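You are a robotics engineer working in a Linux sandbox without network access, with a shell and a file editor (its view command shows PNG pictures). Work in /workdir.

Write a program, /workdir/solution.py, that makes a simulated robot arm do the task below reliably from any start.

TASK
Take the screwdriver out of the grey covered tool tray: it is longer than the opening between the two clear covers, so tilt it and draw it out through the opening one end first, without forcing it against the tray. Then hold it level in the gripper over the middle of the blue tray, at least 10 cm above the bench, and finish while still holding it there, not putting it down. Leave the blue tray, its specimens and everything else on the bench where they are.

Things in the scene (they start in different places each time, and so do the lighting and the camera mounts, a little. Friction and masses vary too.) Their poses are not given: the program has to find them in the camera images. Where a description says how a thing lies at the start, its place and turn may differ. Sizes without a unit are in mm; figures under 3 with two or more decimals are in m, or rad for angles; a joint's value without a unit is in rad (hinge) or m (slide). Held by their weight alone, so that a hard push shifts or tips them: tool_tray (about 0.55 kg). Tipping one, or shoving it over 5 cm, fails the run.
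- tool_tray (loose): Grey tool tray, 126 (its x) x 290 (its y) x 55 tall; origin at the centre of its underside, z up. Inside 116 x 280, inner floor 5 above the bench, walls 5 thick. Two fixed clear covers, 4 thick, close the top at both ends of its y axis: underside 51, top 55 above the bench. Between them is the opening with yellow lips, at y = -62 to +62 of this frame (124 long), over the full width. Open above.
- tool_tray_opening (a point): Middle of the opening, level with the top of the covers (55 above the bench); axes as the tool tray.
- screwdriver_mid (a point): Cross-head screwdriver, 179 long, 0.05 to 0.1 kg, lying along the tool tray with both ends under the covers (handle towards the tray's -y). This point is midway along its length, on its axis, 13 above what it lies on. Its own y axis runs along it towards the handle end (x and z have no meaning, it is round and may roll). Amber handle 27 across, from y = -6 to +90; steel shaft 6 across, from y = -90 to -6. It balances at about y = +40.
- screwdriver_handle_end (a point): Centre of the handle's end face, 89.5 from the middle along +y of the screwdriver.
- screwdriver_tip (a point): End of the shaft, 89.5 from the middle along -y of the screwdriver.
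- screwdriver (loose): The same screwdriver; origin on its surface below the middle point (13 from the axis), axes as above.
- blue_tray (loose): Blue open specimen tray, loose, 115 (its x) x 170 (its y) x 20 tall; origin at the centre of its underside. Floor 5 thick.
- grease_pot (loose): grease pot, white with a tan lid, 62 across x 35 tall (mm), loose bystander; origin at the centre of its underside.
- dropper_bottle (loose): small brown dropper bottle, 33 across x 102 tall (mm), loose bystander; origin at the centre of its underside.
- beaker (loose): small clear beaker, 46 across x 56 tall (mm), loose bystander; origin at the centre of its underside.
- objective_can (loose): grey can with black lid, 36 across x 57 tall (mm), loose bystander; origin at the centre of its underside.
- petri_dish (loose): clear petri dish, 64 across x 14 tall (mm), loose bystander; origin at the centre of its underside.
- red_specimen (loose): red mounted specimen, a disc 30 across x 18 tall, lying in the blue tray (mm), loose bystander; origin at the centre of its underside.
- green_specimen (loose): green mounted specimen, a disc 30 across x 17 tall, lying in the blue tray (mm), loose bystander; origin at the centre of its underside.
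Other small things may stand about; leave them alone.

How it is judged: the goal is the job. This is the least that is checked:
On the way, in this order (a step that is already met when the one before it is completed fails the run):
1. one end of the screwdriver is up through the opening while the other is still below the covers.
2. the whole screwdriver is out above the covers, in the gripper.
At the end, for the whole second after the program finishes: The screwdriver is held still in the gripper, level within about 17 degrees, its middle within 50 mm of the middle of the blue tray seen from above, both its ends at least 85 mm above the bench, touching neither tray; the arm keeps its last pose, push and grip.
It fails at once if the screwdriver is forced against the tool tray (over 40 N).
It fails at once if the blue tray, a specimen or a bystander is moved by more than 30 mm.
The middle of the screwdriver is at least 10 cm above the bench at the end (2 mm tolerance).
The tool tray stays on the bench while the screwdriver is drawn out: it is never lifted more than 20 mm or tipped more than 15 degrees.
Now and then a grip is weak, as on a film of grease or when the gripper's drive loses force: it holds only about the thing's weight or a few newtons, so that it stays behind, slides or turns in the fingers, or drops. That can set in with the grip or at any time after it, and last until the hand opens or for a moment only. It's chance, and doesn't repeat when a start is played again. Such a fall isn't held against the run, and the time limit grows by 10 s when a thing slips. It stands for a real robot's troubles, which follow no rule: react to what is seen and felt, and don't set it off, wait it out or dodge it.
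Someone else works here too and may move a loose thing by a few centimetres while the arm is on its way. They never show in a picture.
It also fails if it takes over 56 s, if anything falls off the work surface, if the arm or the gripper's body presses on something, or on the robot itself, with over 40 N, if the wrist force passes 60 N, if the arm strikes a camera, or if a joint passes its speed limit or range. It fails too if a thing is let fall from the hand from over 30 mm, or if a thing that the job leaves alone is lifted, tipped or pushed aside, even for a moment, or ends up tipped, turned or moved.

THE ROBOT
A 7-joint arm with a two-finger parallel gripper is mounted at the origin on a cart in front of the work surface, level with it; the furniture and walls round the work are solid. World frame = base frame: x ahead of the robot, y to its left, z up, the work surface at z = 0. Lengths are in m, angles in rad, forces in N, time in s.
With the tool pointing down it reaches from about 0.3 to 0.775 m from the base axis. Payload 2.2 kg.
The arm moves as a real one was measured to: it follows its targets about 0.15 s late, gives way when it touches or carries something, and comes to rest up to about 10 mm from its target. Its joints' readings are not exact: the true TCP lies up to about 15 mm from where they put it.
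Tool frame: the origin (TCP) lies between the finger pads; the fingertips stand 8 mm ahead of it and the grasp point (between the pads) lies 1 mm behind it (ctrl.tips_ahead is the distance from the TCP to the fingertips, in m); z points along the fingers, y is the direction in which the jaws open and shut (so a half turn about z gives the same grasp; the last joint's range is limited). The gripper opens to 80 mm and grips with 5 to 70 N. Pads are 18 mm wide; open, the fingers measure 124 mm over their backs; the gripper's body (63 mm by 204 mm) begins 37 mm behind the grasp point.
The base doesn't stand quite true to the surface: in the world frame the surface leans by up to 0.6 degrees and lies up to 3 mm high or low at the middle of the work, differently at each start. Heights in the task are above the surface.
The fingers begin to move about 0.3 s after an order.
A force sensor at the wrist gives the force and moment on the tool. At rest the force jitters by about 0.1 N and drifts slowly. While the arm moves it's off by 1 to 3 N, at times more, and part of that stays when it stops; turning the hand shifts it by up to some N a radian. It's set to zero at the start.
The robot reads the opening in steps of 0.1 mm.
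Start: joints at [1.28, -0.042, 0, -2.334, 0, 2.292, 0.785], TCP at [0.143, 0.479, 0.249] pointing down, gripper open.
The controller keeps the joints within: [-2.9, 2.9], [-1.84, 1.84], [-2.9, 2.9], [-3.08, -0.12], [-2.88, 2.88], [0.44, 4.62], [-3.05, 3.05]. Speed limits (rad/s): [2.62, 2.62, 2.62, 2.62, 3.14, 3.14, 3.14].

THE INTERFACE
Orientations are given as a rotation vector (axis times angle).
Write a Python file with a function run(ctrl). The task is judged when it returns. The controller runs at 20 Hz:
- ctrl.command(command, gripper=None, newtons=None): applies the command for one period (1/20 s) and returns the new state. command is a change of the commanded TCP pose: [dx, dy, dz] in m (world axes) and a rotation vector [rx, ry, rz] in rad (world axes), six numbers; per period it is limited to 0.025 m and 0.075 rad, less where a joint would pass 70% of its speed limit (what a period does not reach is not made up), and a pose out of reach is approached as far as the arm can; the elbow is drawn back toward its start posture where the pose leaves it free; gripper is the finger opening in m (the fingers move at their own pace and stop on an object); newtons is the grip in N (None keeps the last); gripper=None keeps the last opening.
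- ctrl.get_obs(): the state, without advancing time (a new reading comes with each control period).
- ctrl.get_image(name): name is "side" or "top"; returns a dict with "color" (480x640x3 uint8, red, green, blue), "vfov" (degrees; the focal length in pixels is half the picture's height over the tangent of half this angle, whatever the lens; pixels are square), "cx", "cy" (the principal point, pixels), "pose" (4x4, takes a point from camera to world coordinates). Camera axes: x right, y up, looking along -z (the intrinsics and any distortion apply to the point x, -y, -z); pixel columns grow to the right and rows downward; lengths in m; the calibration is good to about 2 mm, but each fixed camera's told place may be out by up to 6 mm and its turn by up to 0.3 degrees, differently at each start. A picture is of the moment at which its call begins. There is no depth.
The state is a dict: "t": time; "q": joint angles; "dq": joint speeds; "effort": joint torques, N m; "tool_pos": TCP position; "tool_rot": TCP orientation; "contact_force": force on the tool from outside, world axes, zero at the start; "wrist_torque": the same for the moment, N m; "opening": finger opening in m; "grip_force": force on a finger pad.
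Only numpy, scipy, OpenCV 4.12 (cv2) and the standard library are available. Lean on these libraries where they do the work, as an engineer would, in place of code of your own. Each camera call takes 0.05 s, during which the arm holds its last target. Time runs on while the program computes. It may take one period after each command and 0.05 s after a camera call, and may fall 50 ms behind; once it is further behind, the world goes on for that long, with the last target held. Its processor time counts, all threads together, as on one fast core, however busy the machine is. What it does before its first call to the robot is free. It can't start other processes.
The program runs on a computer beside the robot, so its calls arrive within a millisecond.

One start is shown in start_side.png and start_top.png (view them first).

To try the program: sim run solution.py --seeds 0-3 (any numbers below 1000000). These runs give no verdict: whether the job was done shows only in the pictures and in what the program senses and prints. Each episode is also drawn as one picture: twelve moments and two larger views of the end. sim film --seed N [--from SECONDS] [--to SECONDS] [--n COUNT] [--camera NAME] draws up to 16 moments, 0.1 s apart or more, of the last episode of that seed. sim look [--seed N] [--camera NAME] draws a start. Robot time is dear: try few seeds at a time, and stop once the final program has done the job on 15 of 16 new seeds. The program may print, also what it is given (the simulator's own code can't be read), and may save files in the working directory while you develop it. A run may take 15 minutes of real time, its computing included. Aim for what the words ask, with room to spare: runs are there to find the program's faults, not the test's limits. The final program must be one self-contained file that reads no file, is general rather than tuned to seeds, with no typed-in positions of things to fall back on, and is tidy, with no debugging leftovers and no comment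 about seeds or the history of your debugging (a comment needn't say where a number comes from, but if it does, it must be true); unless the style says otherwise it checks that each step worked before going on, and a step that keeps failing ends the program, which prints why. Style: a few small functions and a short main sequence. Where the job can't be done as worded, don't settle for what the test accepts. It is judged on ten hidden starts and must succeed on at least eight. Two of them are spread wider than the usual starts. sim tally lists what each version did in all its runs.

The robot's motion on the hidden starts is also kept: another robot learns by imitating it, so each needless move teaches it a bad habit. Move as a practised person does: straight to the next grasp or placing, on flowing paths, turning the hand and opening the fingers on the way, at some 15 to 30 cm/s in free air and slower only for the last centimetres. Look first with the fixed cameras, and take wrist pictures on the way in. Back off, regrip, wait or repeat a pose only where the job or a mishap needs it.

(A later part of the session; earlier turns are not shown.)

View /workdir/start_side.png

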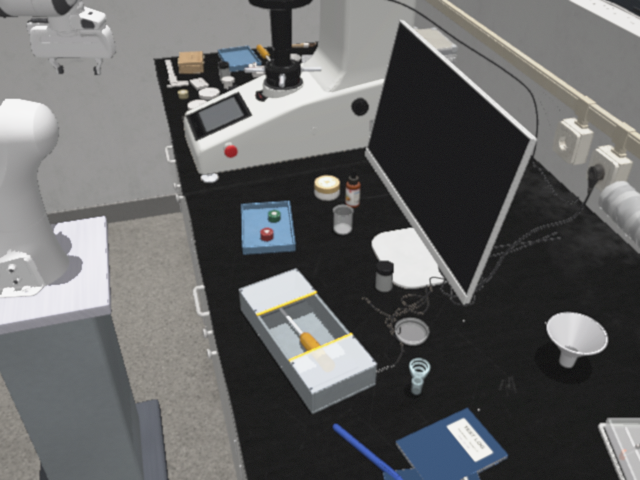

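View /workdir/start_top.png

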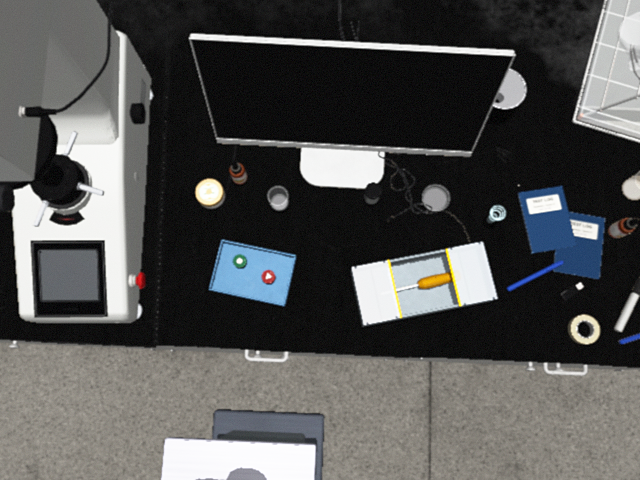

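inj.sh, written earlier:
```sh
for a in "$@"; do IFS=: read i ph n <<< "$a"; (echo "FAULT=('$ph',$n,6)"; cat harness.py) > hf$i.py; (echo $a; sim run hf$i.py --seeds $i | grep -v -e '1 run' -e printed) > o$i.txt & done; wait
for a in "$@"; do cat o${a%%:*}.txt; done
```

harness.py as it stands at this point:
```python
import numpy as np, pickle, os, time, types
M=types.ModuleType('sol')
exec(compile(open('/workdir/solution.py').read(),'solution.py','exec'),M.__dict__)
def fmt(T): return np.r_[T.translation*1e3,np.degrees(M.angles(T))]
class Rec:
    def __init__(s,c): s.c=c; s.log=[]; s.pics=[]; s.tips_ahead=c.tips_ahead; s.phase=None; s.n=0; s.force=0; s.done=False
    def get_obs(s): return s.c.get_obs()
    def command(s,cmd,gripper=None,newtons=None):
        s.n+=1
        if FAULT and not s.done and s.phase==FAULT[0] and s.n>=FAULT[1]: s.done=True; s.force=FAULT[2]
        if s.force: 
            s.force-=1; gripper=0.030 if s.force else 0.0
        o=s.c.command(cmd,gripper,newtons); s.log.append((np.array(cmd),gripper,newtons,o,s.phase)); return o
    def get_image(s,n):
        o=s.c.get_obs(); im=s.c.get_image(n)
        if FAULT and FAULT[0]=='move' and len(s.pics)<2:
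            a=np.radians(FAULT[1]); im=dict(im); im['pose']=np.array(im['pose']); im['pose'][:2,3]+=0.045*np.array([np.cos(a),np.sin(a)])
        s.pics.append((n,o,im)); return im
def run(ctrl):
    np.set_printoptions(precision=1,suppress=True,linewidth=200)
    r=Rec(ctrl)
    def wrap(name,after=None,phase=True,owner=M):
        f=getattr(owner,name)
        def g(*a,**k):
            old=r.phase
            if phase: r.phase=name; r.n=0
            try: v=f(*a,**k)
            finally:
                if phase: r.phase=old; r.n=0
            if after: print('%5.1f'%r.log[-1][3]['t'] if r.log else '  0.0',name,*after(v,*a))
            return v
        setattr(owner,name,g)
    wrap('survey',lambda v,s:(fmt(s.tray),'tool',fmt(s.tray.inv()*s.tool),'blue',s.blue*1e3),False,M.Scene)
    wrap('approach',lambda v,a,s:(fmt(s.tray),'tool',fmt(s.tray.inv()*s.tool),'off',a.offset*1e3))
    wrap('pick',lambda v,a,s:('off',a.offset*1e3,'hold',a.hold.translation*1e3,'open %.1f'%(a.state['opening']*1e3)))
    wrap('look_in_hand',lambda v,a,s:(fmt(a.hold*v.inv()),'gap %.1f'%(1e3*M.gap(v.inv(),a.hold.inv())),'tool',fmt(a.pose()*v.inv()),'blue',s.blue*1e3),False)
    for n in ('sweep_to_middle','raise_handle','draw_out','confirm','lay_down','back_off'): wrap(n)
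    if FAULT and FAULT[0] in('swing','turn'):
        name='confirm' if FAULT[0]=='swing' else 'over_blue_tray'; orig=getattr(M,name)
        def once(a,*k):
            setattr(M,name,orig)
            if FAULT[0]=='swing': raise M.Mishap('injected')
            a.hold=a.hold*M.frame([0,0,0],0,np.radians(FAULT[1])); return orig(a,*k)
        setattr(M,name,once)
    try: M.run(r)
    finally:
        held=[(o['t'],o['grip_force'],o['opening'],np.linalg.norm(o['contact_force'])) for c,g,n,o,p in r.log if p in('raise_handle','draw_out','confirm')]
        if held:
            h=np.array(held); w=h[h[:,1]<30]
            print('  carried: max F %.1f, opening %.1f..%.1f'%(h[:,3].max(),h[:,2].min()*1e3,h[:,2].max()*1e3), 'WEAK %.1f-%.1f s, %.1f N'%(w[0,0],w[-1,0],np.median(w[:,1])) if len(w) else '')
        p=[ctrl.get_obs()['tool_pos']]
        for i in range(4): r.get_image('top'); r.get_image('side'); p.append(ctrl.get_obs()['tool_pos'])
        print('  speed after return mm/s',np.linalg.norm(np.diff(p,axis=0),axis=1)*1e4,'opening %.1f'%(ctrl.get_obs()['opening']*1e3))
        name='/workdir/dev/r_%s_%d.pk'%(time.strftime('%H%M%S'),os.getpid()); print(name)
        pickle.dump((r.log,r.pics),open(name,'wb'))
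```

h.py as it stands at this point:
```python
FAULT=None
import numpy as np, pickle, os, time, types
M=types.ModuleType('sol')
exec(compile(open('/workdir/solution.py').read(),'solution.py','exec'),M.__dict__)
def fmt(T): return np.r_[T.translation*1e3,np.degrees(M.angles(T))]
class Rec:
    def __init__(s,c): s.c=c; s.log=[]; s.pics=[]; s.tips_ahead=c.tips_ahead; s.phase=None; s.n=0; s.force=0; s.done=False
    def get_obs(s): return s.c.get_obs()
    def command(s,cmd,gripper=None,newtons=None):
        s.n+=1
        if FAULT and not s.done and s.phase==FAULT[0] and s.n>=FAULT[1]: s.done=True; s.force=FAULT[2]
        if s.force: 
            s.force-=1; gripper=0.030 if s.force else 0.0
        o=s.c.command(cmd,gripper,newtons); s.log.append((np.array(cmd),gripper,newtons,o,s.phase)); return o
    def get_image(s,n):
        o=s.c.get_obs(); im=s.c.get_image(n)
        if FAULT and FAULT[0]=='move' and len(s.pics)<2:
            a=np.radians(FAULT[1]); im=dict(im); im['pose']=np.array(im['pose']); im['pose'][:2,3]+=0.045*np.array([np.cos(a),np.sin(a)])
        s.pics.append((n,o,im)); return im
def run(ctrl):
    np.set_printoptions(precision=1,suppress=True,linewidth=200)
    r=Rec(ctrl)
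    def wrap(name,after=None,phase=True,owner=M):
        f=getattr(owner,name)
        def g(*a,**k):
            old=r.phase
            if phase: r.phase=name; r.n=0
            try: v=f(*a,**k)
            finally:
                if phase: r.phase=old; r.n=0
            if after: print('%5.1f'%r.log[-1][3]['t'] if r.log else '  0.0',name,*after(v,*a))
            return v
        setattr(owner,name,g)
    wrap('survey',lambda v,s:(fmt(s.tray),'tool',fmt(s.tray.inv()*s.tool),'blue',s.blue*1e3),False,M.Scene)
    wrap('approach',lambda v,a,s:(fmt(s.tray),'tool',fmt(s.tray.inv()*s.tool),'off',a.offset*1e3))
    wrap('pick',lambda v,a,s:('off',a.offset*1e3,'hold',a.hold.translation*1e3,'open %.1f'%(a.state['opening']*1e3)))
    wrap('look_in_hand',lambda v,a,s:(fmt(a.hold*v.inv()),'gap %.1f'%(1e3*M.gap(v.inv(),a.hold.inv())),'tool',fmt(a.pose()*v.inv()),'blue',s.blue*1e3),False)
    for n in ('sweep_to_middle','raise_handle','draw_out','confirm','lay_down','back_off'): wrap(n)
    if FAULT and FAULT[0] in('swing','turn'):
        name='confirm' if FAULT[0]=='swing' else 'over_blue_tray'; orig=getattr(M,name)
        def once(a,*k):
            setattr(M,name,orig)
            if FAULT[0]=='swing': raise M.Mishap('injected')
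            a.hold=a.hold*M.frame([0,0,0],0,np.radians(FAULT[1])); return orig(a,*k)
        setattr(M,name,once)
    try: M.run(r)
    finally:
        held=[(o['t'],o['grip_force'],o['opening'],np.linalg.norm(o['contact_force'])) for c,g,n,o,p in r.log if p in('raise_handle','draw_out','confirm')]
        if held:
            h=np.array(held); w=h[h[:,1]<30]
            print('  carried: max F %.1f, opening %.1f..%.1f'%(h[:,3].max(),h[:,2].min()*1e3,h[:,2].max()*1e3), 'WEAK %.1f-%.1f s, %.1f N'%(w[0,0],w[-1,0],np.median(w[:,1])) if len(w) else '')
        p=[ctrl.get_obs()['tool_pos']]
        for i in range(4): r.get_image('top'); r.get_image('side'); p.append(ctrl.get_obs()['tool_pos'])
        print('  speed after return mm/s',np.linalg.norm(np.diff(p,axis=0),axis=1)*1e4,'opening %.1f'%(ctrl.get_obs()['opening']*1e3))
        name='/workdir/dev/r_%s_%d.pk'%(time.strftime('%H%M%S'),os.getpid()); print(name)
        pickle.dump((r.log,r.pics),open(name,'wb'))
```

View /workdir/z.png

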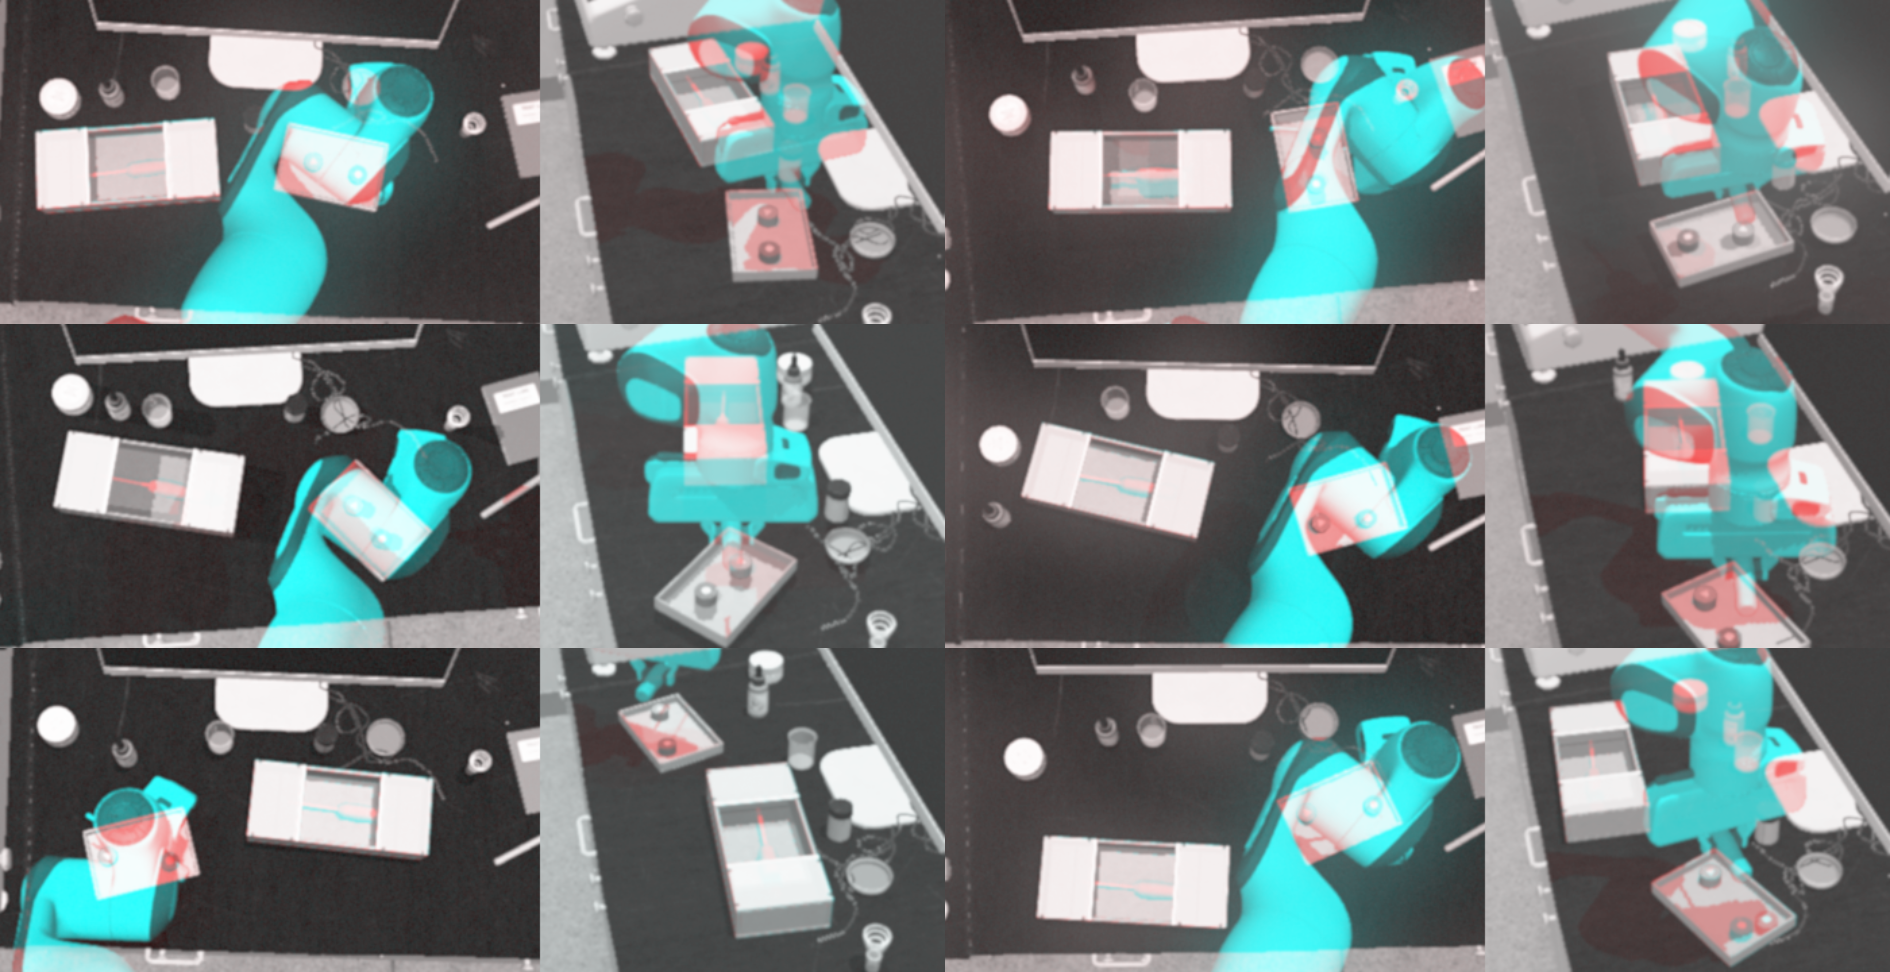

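```bash
cd /workdir; python3 - <<'E'
h=open('harness.py').read()
h=h.replace("    try: M.run(r)\n","""    if FAULT and FAULT[0]=='wall':
        orig=M.raise_handle
        def once(a,s):
            M.raise_handle=orig
            a.move([s.tray*M.frame([.03,FAULT[1]/1e3,.019])*a.hold],.05); a.stay(.3); a.stay(.2,.04)
            a.move([M.moved(a.target(),s.tray.rotation.apply([0,0,.05]))],.1); a.hold=None
            raise M.Mishap('injected')
        M.raise_handle=once
    try: M.run(r)
""")
open('harness.py','w').write(h)
E
(echo "FAULT=None"; cat harness.py) > h.py; bash inj.sh 27:wall:22 28:wall:-22 25:turn:17 29:draw_out:30
```

```text
27:wall:22
seed 27: ran (28.89 s, 0.09 s of it while the program computed)
  peaks (forces smoothed over 0.04 s; joint_speed as a share of its limit): {'wrist_N': 9.23, 'joint_speed': 0.29}
      0.0 survey [ 549.  -224.9    0.    84.4   -0. ] tool [-2.1 -4.1 18.   3.1 -0. ] blue [457.   94.6]
      3.9 approach [ 549.  -224.9    0.    84.4   -0. ] tool [-2.1 -4.1 18.   3.1 -0. ] off [ 1.7  0.5 -5.8]
      5.9 pick off [ 2.7  4.3 -8.8] hold [-36.6   0.    0. ] open 26.2
    Attempt 1 failed at 8.0 s: injected.
     11.1 survey [ 541.  -218.9    0.    82.9   -0. ] tool [24.5 19.6 18.   0.8 -0. ] blue [457.   94.6]
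     13.2 approach [ 541.  -218.9    0.    82.9   -0. ] tool [24.5 19.6 18.   0.8 -0. ] off [ 2.1  5.2 -7.9]
     18.6 survey [ 541.  -218.9    0.    82.9   -0. ] tool [23.4  1.3 18.   1.  -0. ] blue [457.   94.6]
     20.8 approach [ 541.  -218.9    0.    82.9   -0. ] tool [23.4  1.3 18.   1.  -0. ] off [ 1.1  1.4 -4.8]
     22.8 pick off [ 2.4  6.3 -8.7] hold [-35.7   0.    0.3] open 26.2
     23.9 look_in_hand [ 0.3  0.4  0.8 -0.  -1. ] gap 1.1 tool [ 538.3 -176.4   42.3   83.3   12.6] blue [457.   94.6]
     27.1 look_in_hand [-0.7 -0.   0.7 -0.  -1.6] gap 2.0 tool [454.8  90.8 137.5  82.3  -1.7] blue [457.   94.6]
    Done: the screwdriver is held level over the blue tray.
      carried: max F 4.6, opening 26.2..40.0 WEAK 7.4-8.0 s, 0.0 N
      speed after return mm/s [4.1 4.1 1.  0.1] opening 26.2
    /workdir/dev/r_080949_2950.pk
seed 27 drawn, picture: /workdir/pics/film_51_27.png
28:wall:-22
seed 28: ran (19.78 s, 0.28 s of it while the program computed)
  peaks (forces smoothed over 0.04 s; joint_speed as a share of its limit): {'wrist_N': 8.88, 'joint_speed': 0.48}
      0.0 survey [480.7 -44.2   0.   75.3  -0. ] tool [-3.2 -3.1 18.   2.5 -0. ] blue [ 575.3 -314.5]
      3.3 approach [480.7 -44.2   0.   75.3  -0. ] tool [-3.2 -3.1 18.   2.5 -0. ] off [-6.4  4.7 -2.1]
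      5.3 pick off [-4.7 13.8 -8.5] hold [-35.5   0.   -1.7] open 26.2
    Attempt 1 failed at 7.4 s: injected.
     10.3 survey [492.1 -48.1   0.   75.6  -0. ] tool [ 30.1 -15.8  18.   -0.5  -0. ] blue [ 575.3 -314.5]
     12.2 approach [492.1 -48.1   0.   75.6  -0. ] tool [ 30.1 -15.8  18.   -0.5  -0. ] off [-7.   4.7 -2.3]
     14.1 pick off [-5.  14.2 -9. ] hold [-34.2   0.   -0.4] open 26.2
     15.3 look_in_hand [ 0.  -0.4  0.6  0.1 -1. ] gap 1.1 tool [493.3  -5.1  43.   76.3  12.4] blue [ 575.3 -314.5]
     18.0 look_in_hand [ 0.3 -0.   0.1 -0.  -0.1] gap 0.3 tool [ 582.7 -313.1  131.1   75.8   -1.1] blue [ 575.3 -314.5]
    Done: the screwdriver is held level over the blue tray.
      carried: max F 3.2, opening 26.2..40.0 WEAK 6.8-7.4 s, 0.3 N
      speed after return mm/s [6.2 3.5 1.6 2.5] opening 26.2
    /workdir/dev/r_080935_2952.pk
seed 28 drawn, picture: /workdir/pics/film_52_28.png
25:turn:17
seed 25: ran (12.5 s, 0.25 s of it while the program computed)
  peaks (forces smoothed over 0.04 s; joint_speed as a share of its limit): {'wrist_N': 13.13, 'joint_speed': 0.42}
      0.0 survey [554.4 -90.3   0.   85.6  -0. ] tool [ 3.   3.1 18.  -0.9 -0. ] blue [ 562.  -378.2]
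      3.5 approach [554.4 -90.3   0.   85.6  -0. ] tool [ 3.   3.1 18.  -0.9 -0. ] off [-9.1  3.4 -5.6]
      5.7 pick off [-8.5  5.8 -7.4] hold [-34.8   0.   -0.5] open 26.2
      7.0 look_in_hand [ 0.9  0.4  0.7  0.  -0.3] gap 1.3 tool [552.1 -47.4  41.3  85.7  13.6] blue [ 562.  -378.2]
      9.8 look_in_hand [ 0.7  1.3  4.9 -0.1 -7.8] gap 7.8 tool [ 568.8 -375.5  138.4   86.3   -9.5] blue [ 562.  -378.2]
     10.7 look_in_hand [ 0.6 -0.5  4.8 -0.1 -7.4] gap 7.0 tool [ 563.4 -376.5  140.5   85.8   -7.9] blue [ 562.  -378.2]
    Done: the screwdriver is held level over the blue tray.
      carried: max F 4.1, opening 26.2..26.2 
      speed after return mm/s [11.1  5.   1.9  0.2] opening 26.2
    /workdir/dev/r_080924_2957.pk
seed 25 drawn, picture: /workdir/pics/film_54_25.png
29:draw_out:30
seed 29: ran (27.32 s, 0.68 s of it while the program computed)
  peaks (forces smoothed over 0.04 s; joint_speed as a share of its limit): {'wrist_N': 7.5, 'joint_speed': 0.52}
      0.0 survey [451.  -74.8   0.   82.8  -0. ] tool [ 2.3  2.6 18.   3.6 -0. ] blue [ 580.3 -258.4]
      3.4 approach [451.  -74.8   0.   82.8  -0. ] tool [ 2.3  2.6 18.   3.6 -0. ] off [-7.9  4.6 -2.2]
      5.4 pick off [-7.2  9.7 -6. ] hold [-36.4   0.   -1.2] open 26.2
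      6.7 look_in_hand [ 0.4  0.5 -0.4 -0.   0.9] gap 1.3 tool [448.9 -32.2  41.9  82.7  14.9] blue [ 580.3 -258.4]
    Attempt 1 failed at 8.9 s: the handle is not between the pads.
     11.4 survey [451.  -74.8   0.   82.8  -0. ] tool [-104.4 -166.5   13.    -1.4   -0. ] blue [ 580.3 -258.4]
     13.8 approach [451.  -74.8   0.   82.8  -0. ] tool [-104.4 -166.5   13.    -1.4   -0. ] off [-7.4  5.  -4. ]
    Attempt 2 failed at 14.8 s: the fingers did not get down beside the handle.
     18.3 survey [451.  -74.8   0.   82.8  -0. ] tool [-104.  -168.5   13.     0.9   -0. ] blue [ 580.3 -258.4]
     20.9 approach [451.  -74.8   0.   82.8  -0. ] tool [-104.  -168.5   13.     0.9   -0. ] off [-7.4  5.  -4. ]
     22.6 pick off [ -3.2  17.6 -14.8] hold [-42.2   0.    1.6] open 26.6
     24.5 look_in_hand [-0.3  0.5 -8.2 -0.1 11.4] gap 9.8 tool [ 577.9 -255.8  125.2   83.6   11.3] blue [ 580.3 -258.4]
     25.5 look_in_hand [ 0.7  0.3 -3.3 -0.1  4.7] gap 4.3 tool [ 579.8 -256.4  131.1   83.9    4.8] blue [ 580.3 -258.4]
    Done: the screwdriver is held level over the blue tray.
      carried: max F 3.2, opening 23.8..30.0 WEAK 8.6-8.9 s, 0.0 N
      speed after return mm/s [6.4 7.  2.6 1.3] opening 26.6
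    /workdir/dev/r_081002_2959.pk
seed 29 drawn, picture: /workdir/pics/film_53_29.png
```

```bash
cd /workdir; md5sum solution.py; sim run solution.py --seeds 100-115 | grep -v printed | tee final.txt
```

```text
e4770a594facbe18b450a28be77ade5d  solution.py
seed 100: ran (10.85 s, 0.15 s of it while the program computed)
  peaks (forces smoothed over 0.04 s; joint_speed as a share of its limit): {'wrist_N': 9.33, 'joint_speed': 0.4}
    Done: the screwdriver is held level over the blue tray.
seed 101: ran (11.89 s, 0.14 s of it while the program computed)
  peaks (forces smoothed over 0.04 s; joint_speed as a share of its limit): {'wrist_N': 8.97, 'joint_speed': 0.29}
    Done: the screwdriver is held level over the blue tray.
seed 102: ran (10.57 s, 0.17 s of it while the program computed)
  peaks (forces smoothed over 0.04 s; joint_speed as a share of its limit): {'wrist_N': 8.44, 'joint_speed': 0.47}
    Done: the screwdriver is held level over the blue tray.
seed 103: ran (11.85 s, 0.15 s of it while the program computed)
  peaks (forces smoothed over 0.04 s; joint_speed as a share of its limit): {'wrist_N': 10.31, 'joint_speed': 0.31}
    Done: the screwdriver is held level over the blue tray.
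seed 104: ran (10.82 s, 0.12 s of it while the program computed)
  peaks (forces smoothed over 0.04 s; joint_speed as a share of its limit): {'wrist_N': 9.72, 'joint_speed': 0.45}
    Done: the screwdriver is held level over the blue tray.
seed 105: ran (10.47 s, 0.17 s of it while the program computed)
  peaks (forces smoothed over 0.04 s; joint_speed as a share of its limit): {'wrist_N': 8.57, 'joint_speed': 0.52}
    Done: the screwdriver is held level over the blue tray.
seed 106: ran (12.69 s, 0.14 s of it while the program computed)
  peaks (forces smoothed over 0.04 s; joint_speed as a share of its limit): {'wrist_N': 10.98, 'joint_speed': 0.29}
    Done: the screwdriver is held level over the blue tray.
seed 107: ran (10.91 s, 0.16 s of it while the program computed)
  peaks (forces smoothed over 0.04 s; joint_speed as a share of its limit): {'wrist_N': 5.31, 'joint_speed': 0.51}
    Done: the screwdriver is held level over the blue tray.
seed 108: ran (11.16 s, 0.16 s of it while the program computed)
  peaks (forces smoothed over 0.04 s; joint_speed as a share of its limit): {'wrist_N': 6.17, 'joint_speed': 0.41}
    Done: the screwdriver is held level over the blue tray.
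seed 109: ran (12.35 s, 0.2 s of it while the program computed)
  peaks (forces smoothed over 0.04 s; joint_speed as a share of its limit): {'wrist_N': 7.05, 'joint_speed': 0.29}
    Done: the screwdriver is held level over the blue tray.
seed 110: ran (11.24 s, 0.14 s of it while the program computed)
  peaks (forces smoothed over 0.04 s; joint_speed as a share of its limit): {'wrist_N': 6.75, 'joint_speed': 0.38}
    Done: the screwdriver is held level over the blue tray.
seed 111: ran (11.05 s, 0.15 s of it while the program computed)
  peaks (forces smoothed over 0.04 s; joint_speed as a share of its limit): {'wrist_N': 13.83, 'joint_speed': 0.49}
    Done: the screwdriver is held level over the blue tray.
seed 112: ran (10.89 s, 0.14 s of it while the program computed)
  peaks (forces smoothed over 0.04 s; joint_speed as a share of its limit): {'wrist_N': 6.99, 'joint_speed': 0.42}
    Done: the screwdriver is held level over the blue tray.
seed 113: ran (11.08 s, 0.18 s of it while the program computed)
  peaks (forces smoothed over 0.04 s; joint_speed as a share of its limit): {'wrist_N': 11.96, 'joint_speed': 0.43}
    Done: the screwdriver is held level over the blue tray.
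seed 114: ran (12.5 s, 0.15 s of it while the program computed)
  peaks (forces smoothed over 0.04 s; joint_speed as a share of its limit): {'wrist_N': 10.36, 'joint_speed': 0.3}
    Done: the screwdriver is held level over the blue tray.
seed 115: ran (11.84 s, 0.14 s of it while the program computed)
  peaks (forces smoothed over 0.04 s; joint_speed as a share of its limit): {'wrist_N': 15.18, 'joint_speed': 0.32}
    Done: the screwdriver is held level over the blue tray.
seed 100 drawn, picture: /workdir/pics/film_70_100.png
seed 101 drawn, picture: /workdir/pics/film_70_101.png
seed 102 drawn, picture: /workdir/pics/film_70_102.png
seed 103 drawn, picture: /workdir/pics/film_70_103.png
seed 104 drawn, picture: /workdir/pics/film_70_104.png
seed 105 drawn, picture: /workdir/pics/film_70_105.png
seed 106 drawn, picture: /workdir/pics/film_70_106.png
seed 107 drawn, picture: /workdir/pics/film_70_107.png
seed 108 drawn, picture: /workdir/pics/film_70_108.png
seed 109 drawn, picture: /workdir/pics/film_70_109.png
seed 110 drawn, picture: /workdir/pics/film_70_110.png
seed 111 drawn, picture: /workdir/pics/film_70_111.png
seed 112 drawn, picture: /workdir/pics/film_70_112.png
seed 113 drawn, picture: /workdir/pics/film_70_113.png
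seed 114 drawn, picture: /workdir/pics/film_70_114.png
seed 115 drawn, picture: /workdir/pics/film_70_115.png
16 run
```

```bash
cd /workdir; python3 - <<'E'
import cv2,numpy as np
for k,r in enumerate((range(100,108),range(108,116))):
    o=[]
    for s in r:
        im=cv2.imread(f'pics/film_70_{s}.png');first=cv2.resize(im[:225,:300],(600,450));e=im[675:1125]
        c=np.hstack([first[140:420,150:450],e[140:420,110:510],e[140:420,750:1050]]);c=(255*(c/255)**.75).astype(np.uint8)
        cv2.putText(c,str(s),(5,20),0,.7,(0,255,255),2);o.append(c)
    cv2.imwrite(f'e{k}.png',np.vstack([np.hstack(o[i:i+2]) for i in range(0,8,2)]))
E
sim film --seed 115 --from 5.5 --to 9.5 --n 16 --camera side; sim tally | tail -8
```

View /workdir/e0.png

View /workdir/e1.png

```text
picture: /workdir/pics/part_1_115.png
version 20, hf21.py: 1 runs, on seeds 21; peak wrist force 11 N, highest fall 1 mm, largest shift of a thing to be left alone 0 mm
version 21, hf25.py: 1 runs, on seeds 25; peak wrist force 13 N, highest fall 0 mm, largest shift of a thing to be left alone 0 mm
version 22, hf26.py: 1 runs, on seeds 26; peak wrist force 10 N, highest fall 6 mm, largest shift of a thing to be left alone 0 mm
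version 23, hf25.py: 1 runs, on seeds 25; peak wrist force 13 N, highest fall 0 mm, largest shift of a thing to be left alone 0 mm
version 24, hf28.py: 1 runs, on seeds 28; peak wrist force 9 N, highest fall 0 mm, largest shift of a thing to be left alone 0 mm
version 25, hf27.py: 1 runs, on seeds 27; peak wrist force 9 N, highest fall 0 mm, largest shift of a thing to be left alone 3 mm
version 26, hf29.py: 1 runs, on seeds 29; peak wrist force 8 N, highest fall 78 mm, largest shift of a thing to be left alone 17 mm
version 27, solution.py as it stands: 16 runs, on seeds 100-115; peak wrist force 15 N, highest fall 0 mm, largest shift of a thing to be left alone 0 mm
```

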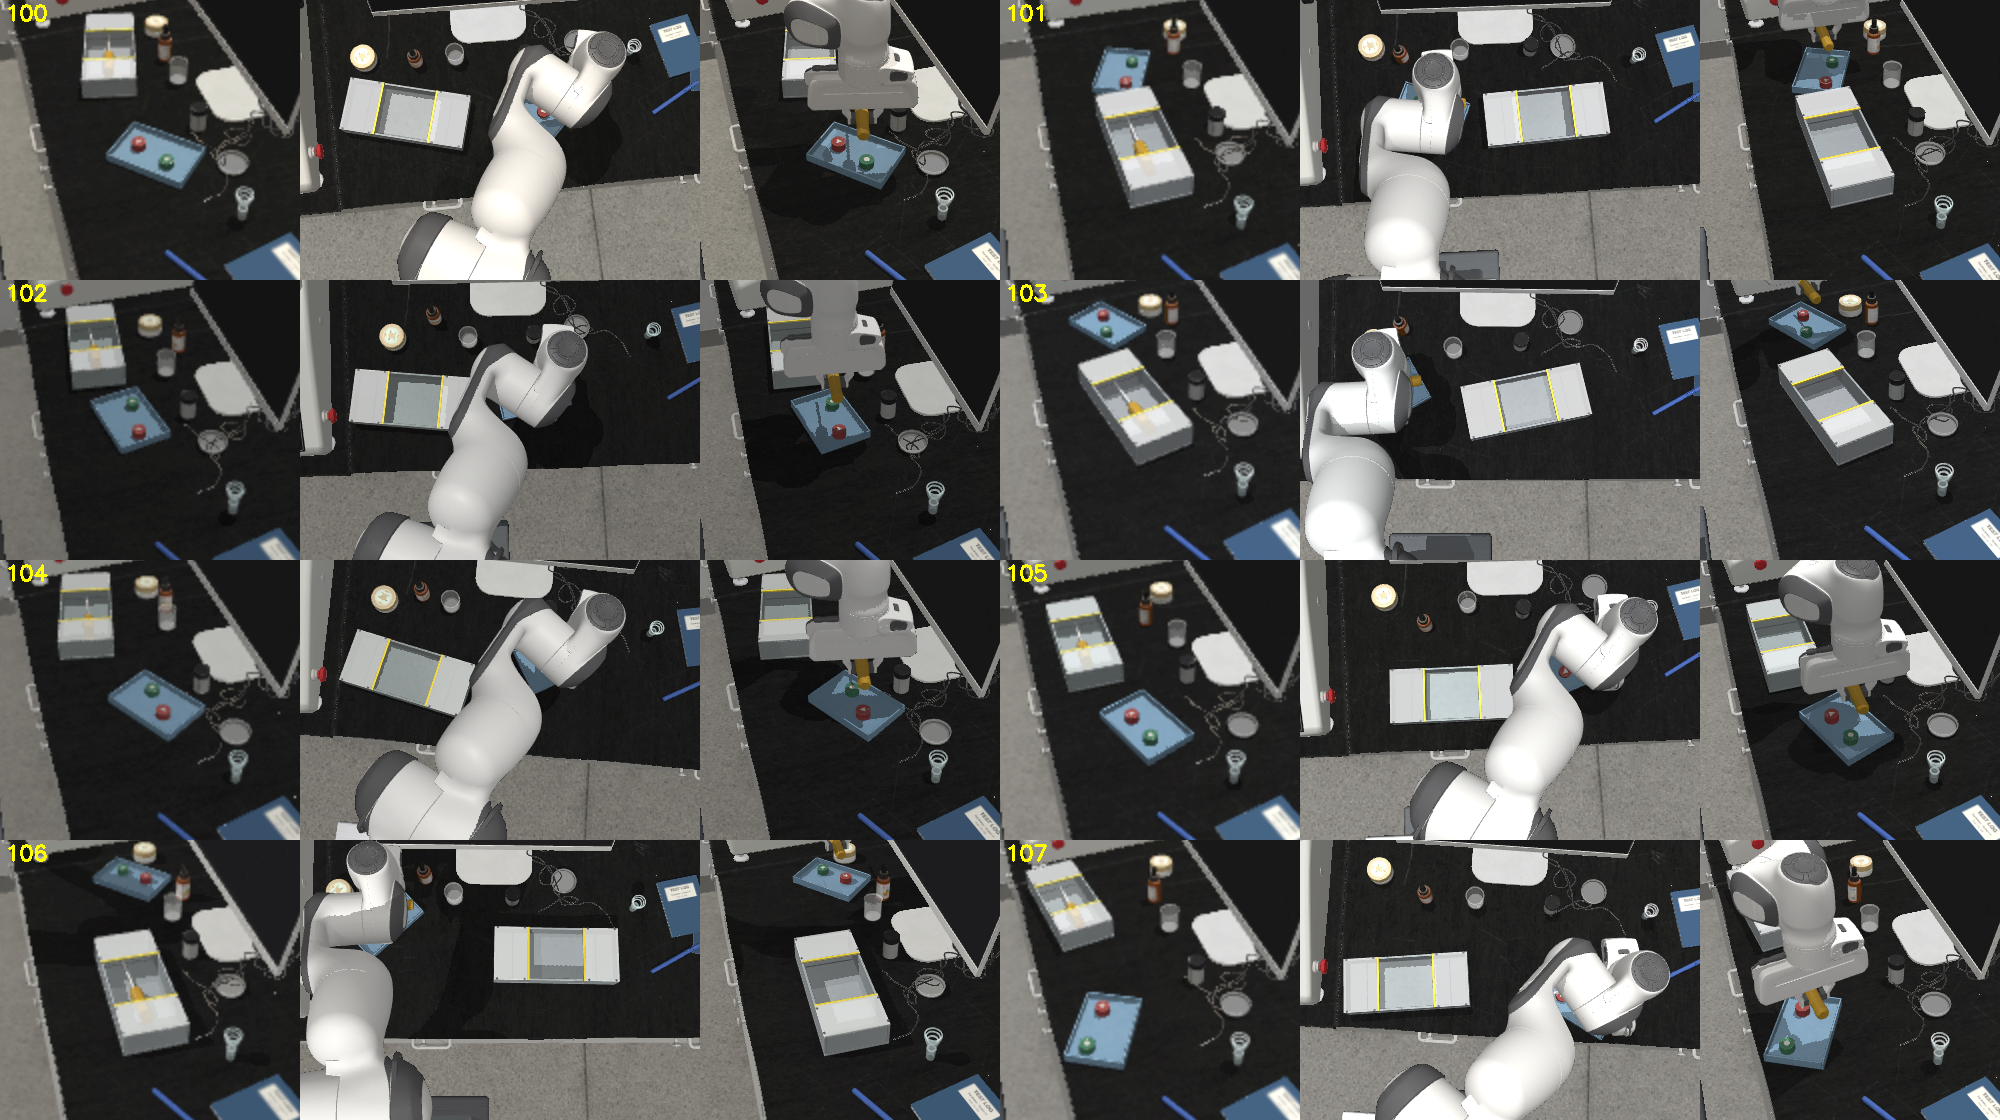

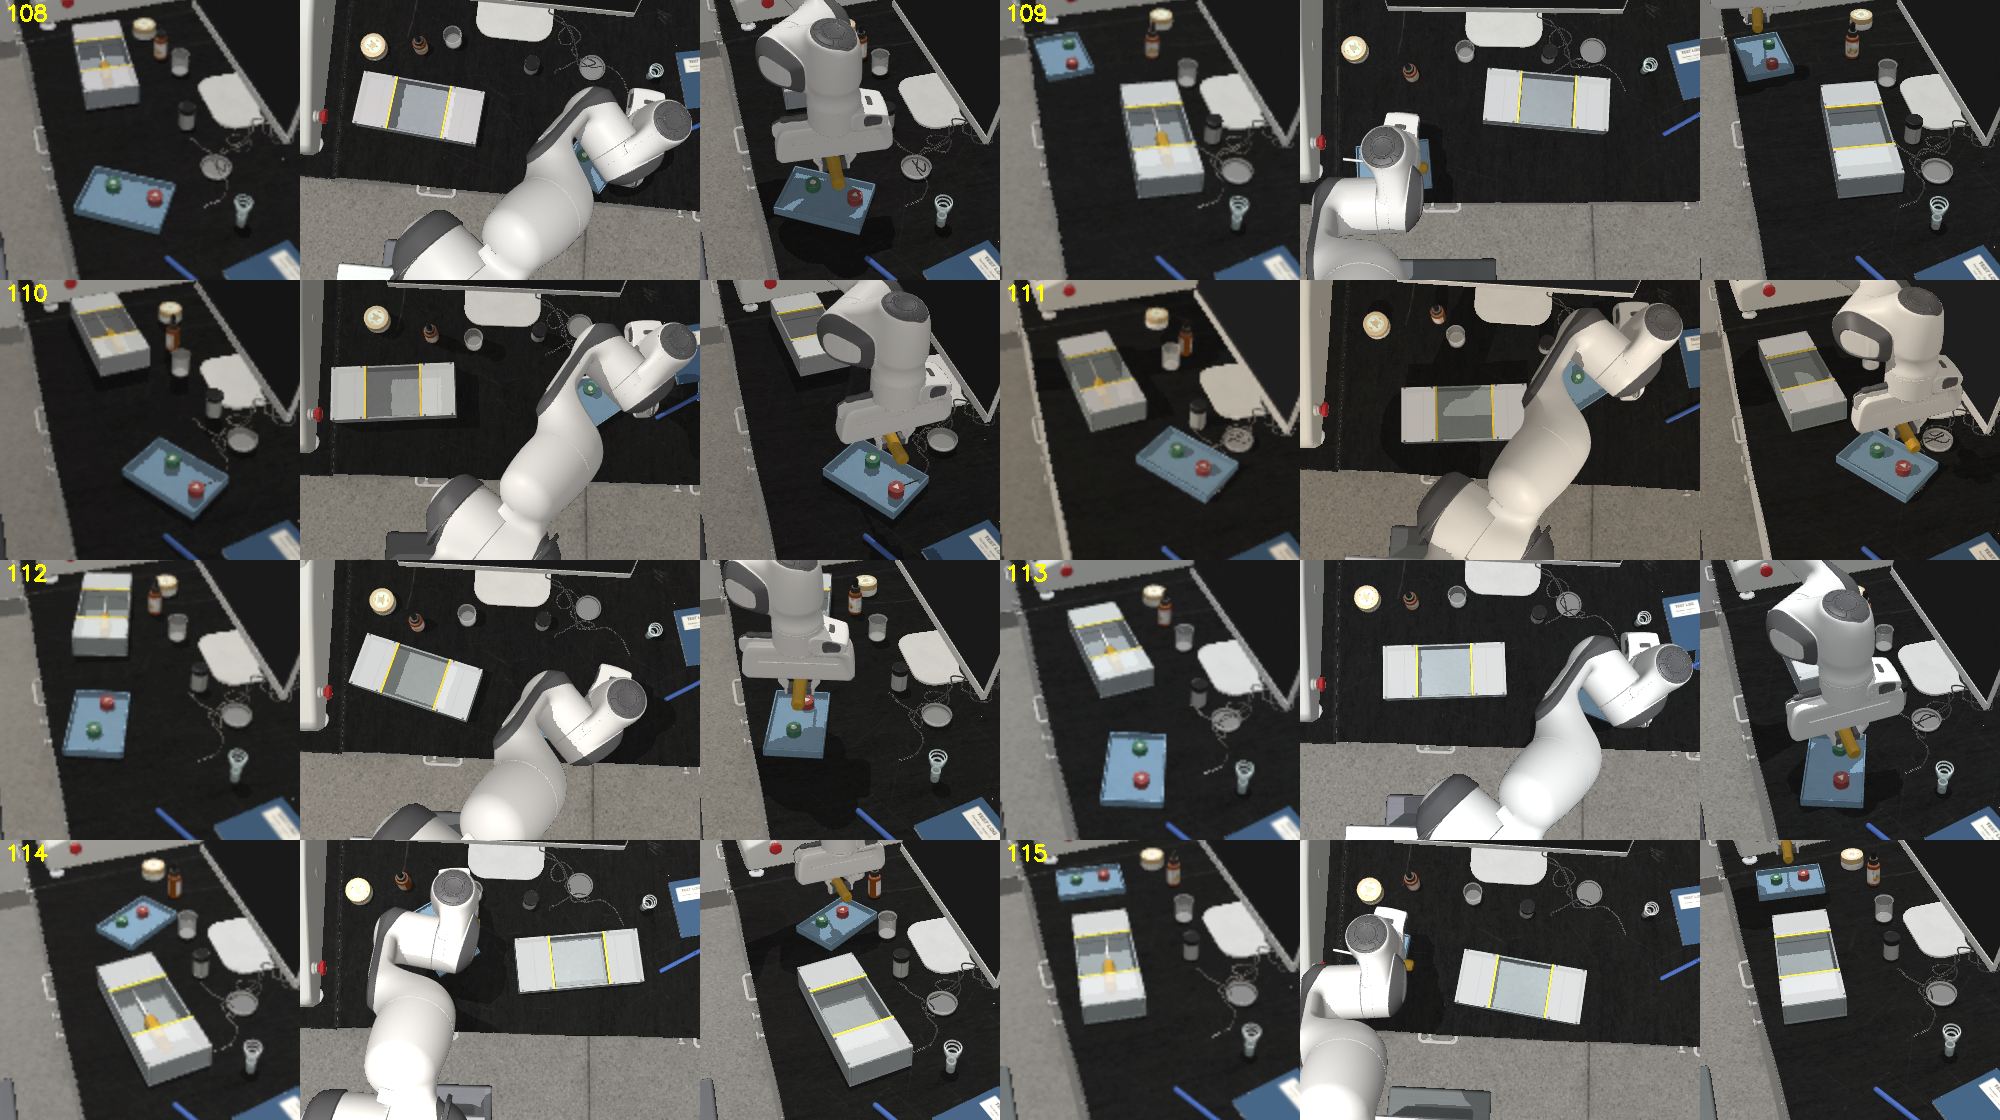

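View /workdir/pics/part_1_115.png

```bash
cd /workdir; sim tally; mkdir -p dev/scripts; for f in *.py *.sh o*.txt final.txt z*.png m_*.png e?.png; do [ $f = solution.py ] || mv $f dev/scripts/; done; md5sum solution.py; grep -n -i -E 'seed|print|open\(' solution.py; ls
```

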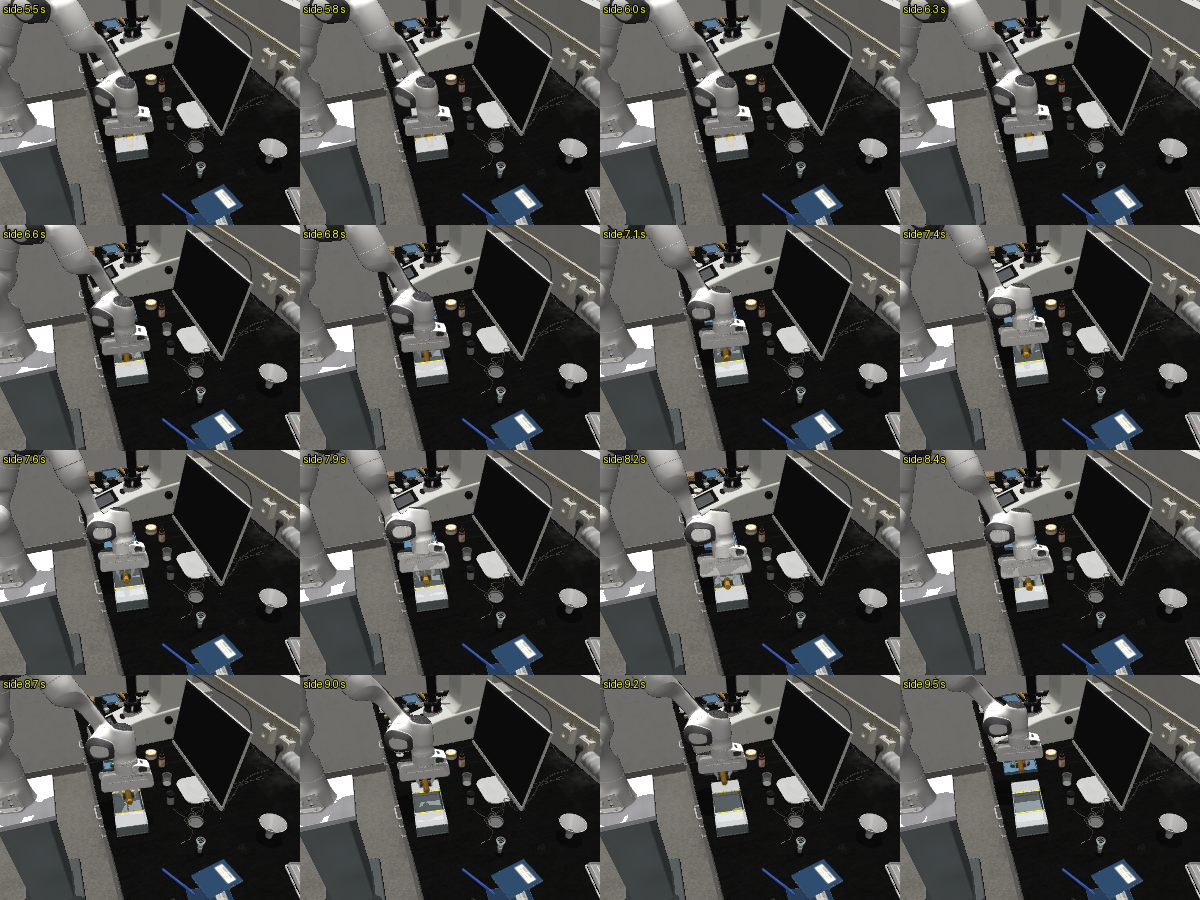

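```text
versions 1-15: 41 runs
version 16, hf17.py: 1 runs, on seeds 17; peak wrist force 10 N, highest fall 63 mm, largest shift of a thing to be left alone 35 mm
version 17, hf23.py: 2 runs, on seeds 23; peak wrist force 6 N, highest fall 0 mm, largest shift of a thing to be left alone 0 mm
version 18, hf24.py: 1 runs, on seeds 24; peak wrist force 8 N, highest fall 0 mm, largest shift of a thing to be left alone 0 mm
version 19, hf22.py: 2 runs, on seeds 22; peak wrist force 16 N, highest fall 0 mm, largest shift of a thing to be left alone 0 mm
version 20, hf21.py: 1 runs, on seeds 21; peak wrist force 11 N, highest fall 1 mm, largest shift of a thing to be left alone 0 mm
version 21, hf25.py: 1 runs, on seeds 25; peak wrist force 13 N, highest fall 0 mm, largest shift of a thing to be left alone 0 mm
version 22, hf26.py: 1 runs, on seeds 26; peak wrist force 10 N, highest fall 6 mm, largest shift of a thing to be left alone 0 mm
version 23, hf25.py: 1 runs, on seeds 25; peak wrist force 13 N, highest fall 0 mm, largest shift of a thing to be left alone 0 mm
version 24, hf28.py: 1 runs, on seeds 28; peak wrist force 9 N, highest fall 0 mm, largest shift of a thing to be left alone 0 mm
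version 25, hf27.py: 1 runs, on seeds 27; peak wrist force 9 N, highest fall 0 mm, largest shift of a thing to be left alone 3 mm
version 26, hf29.py: 1 runs, on seeds 29; peak wrist force 8 N, highest fall 78 mm, largest shift of a thing to be left alone 17 mm
version 27, solution.py as it stands: 16 runs, on seeds 100-115; peak wrist force 15 N, highest fall 0 mm, largest shift of a thing to be left alone 0 mm
e4770a594facbe18b450a28be77ade5d  solution.py
659:            print("Done: the screwdriver is held level over the blue tray.")
662:            print(f"Attempt {attempt} failed at {arm.state['t']:.1f} s: {mishap}.")
665:    print(f"Giving up: the screwdriver is not over the blue tray after {ATTEMPTS} attempts.")
dev
pics
solution.py
start_side.png
start_top.png
```

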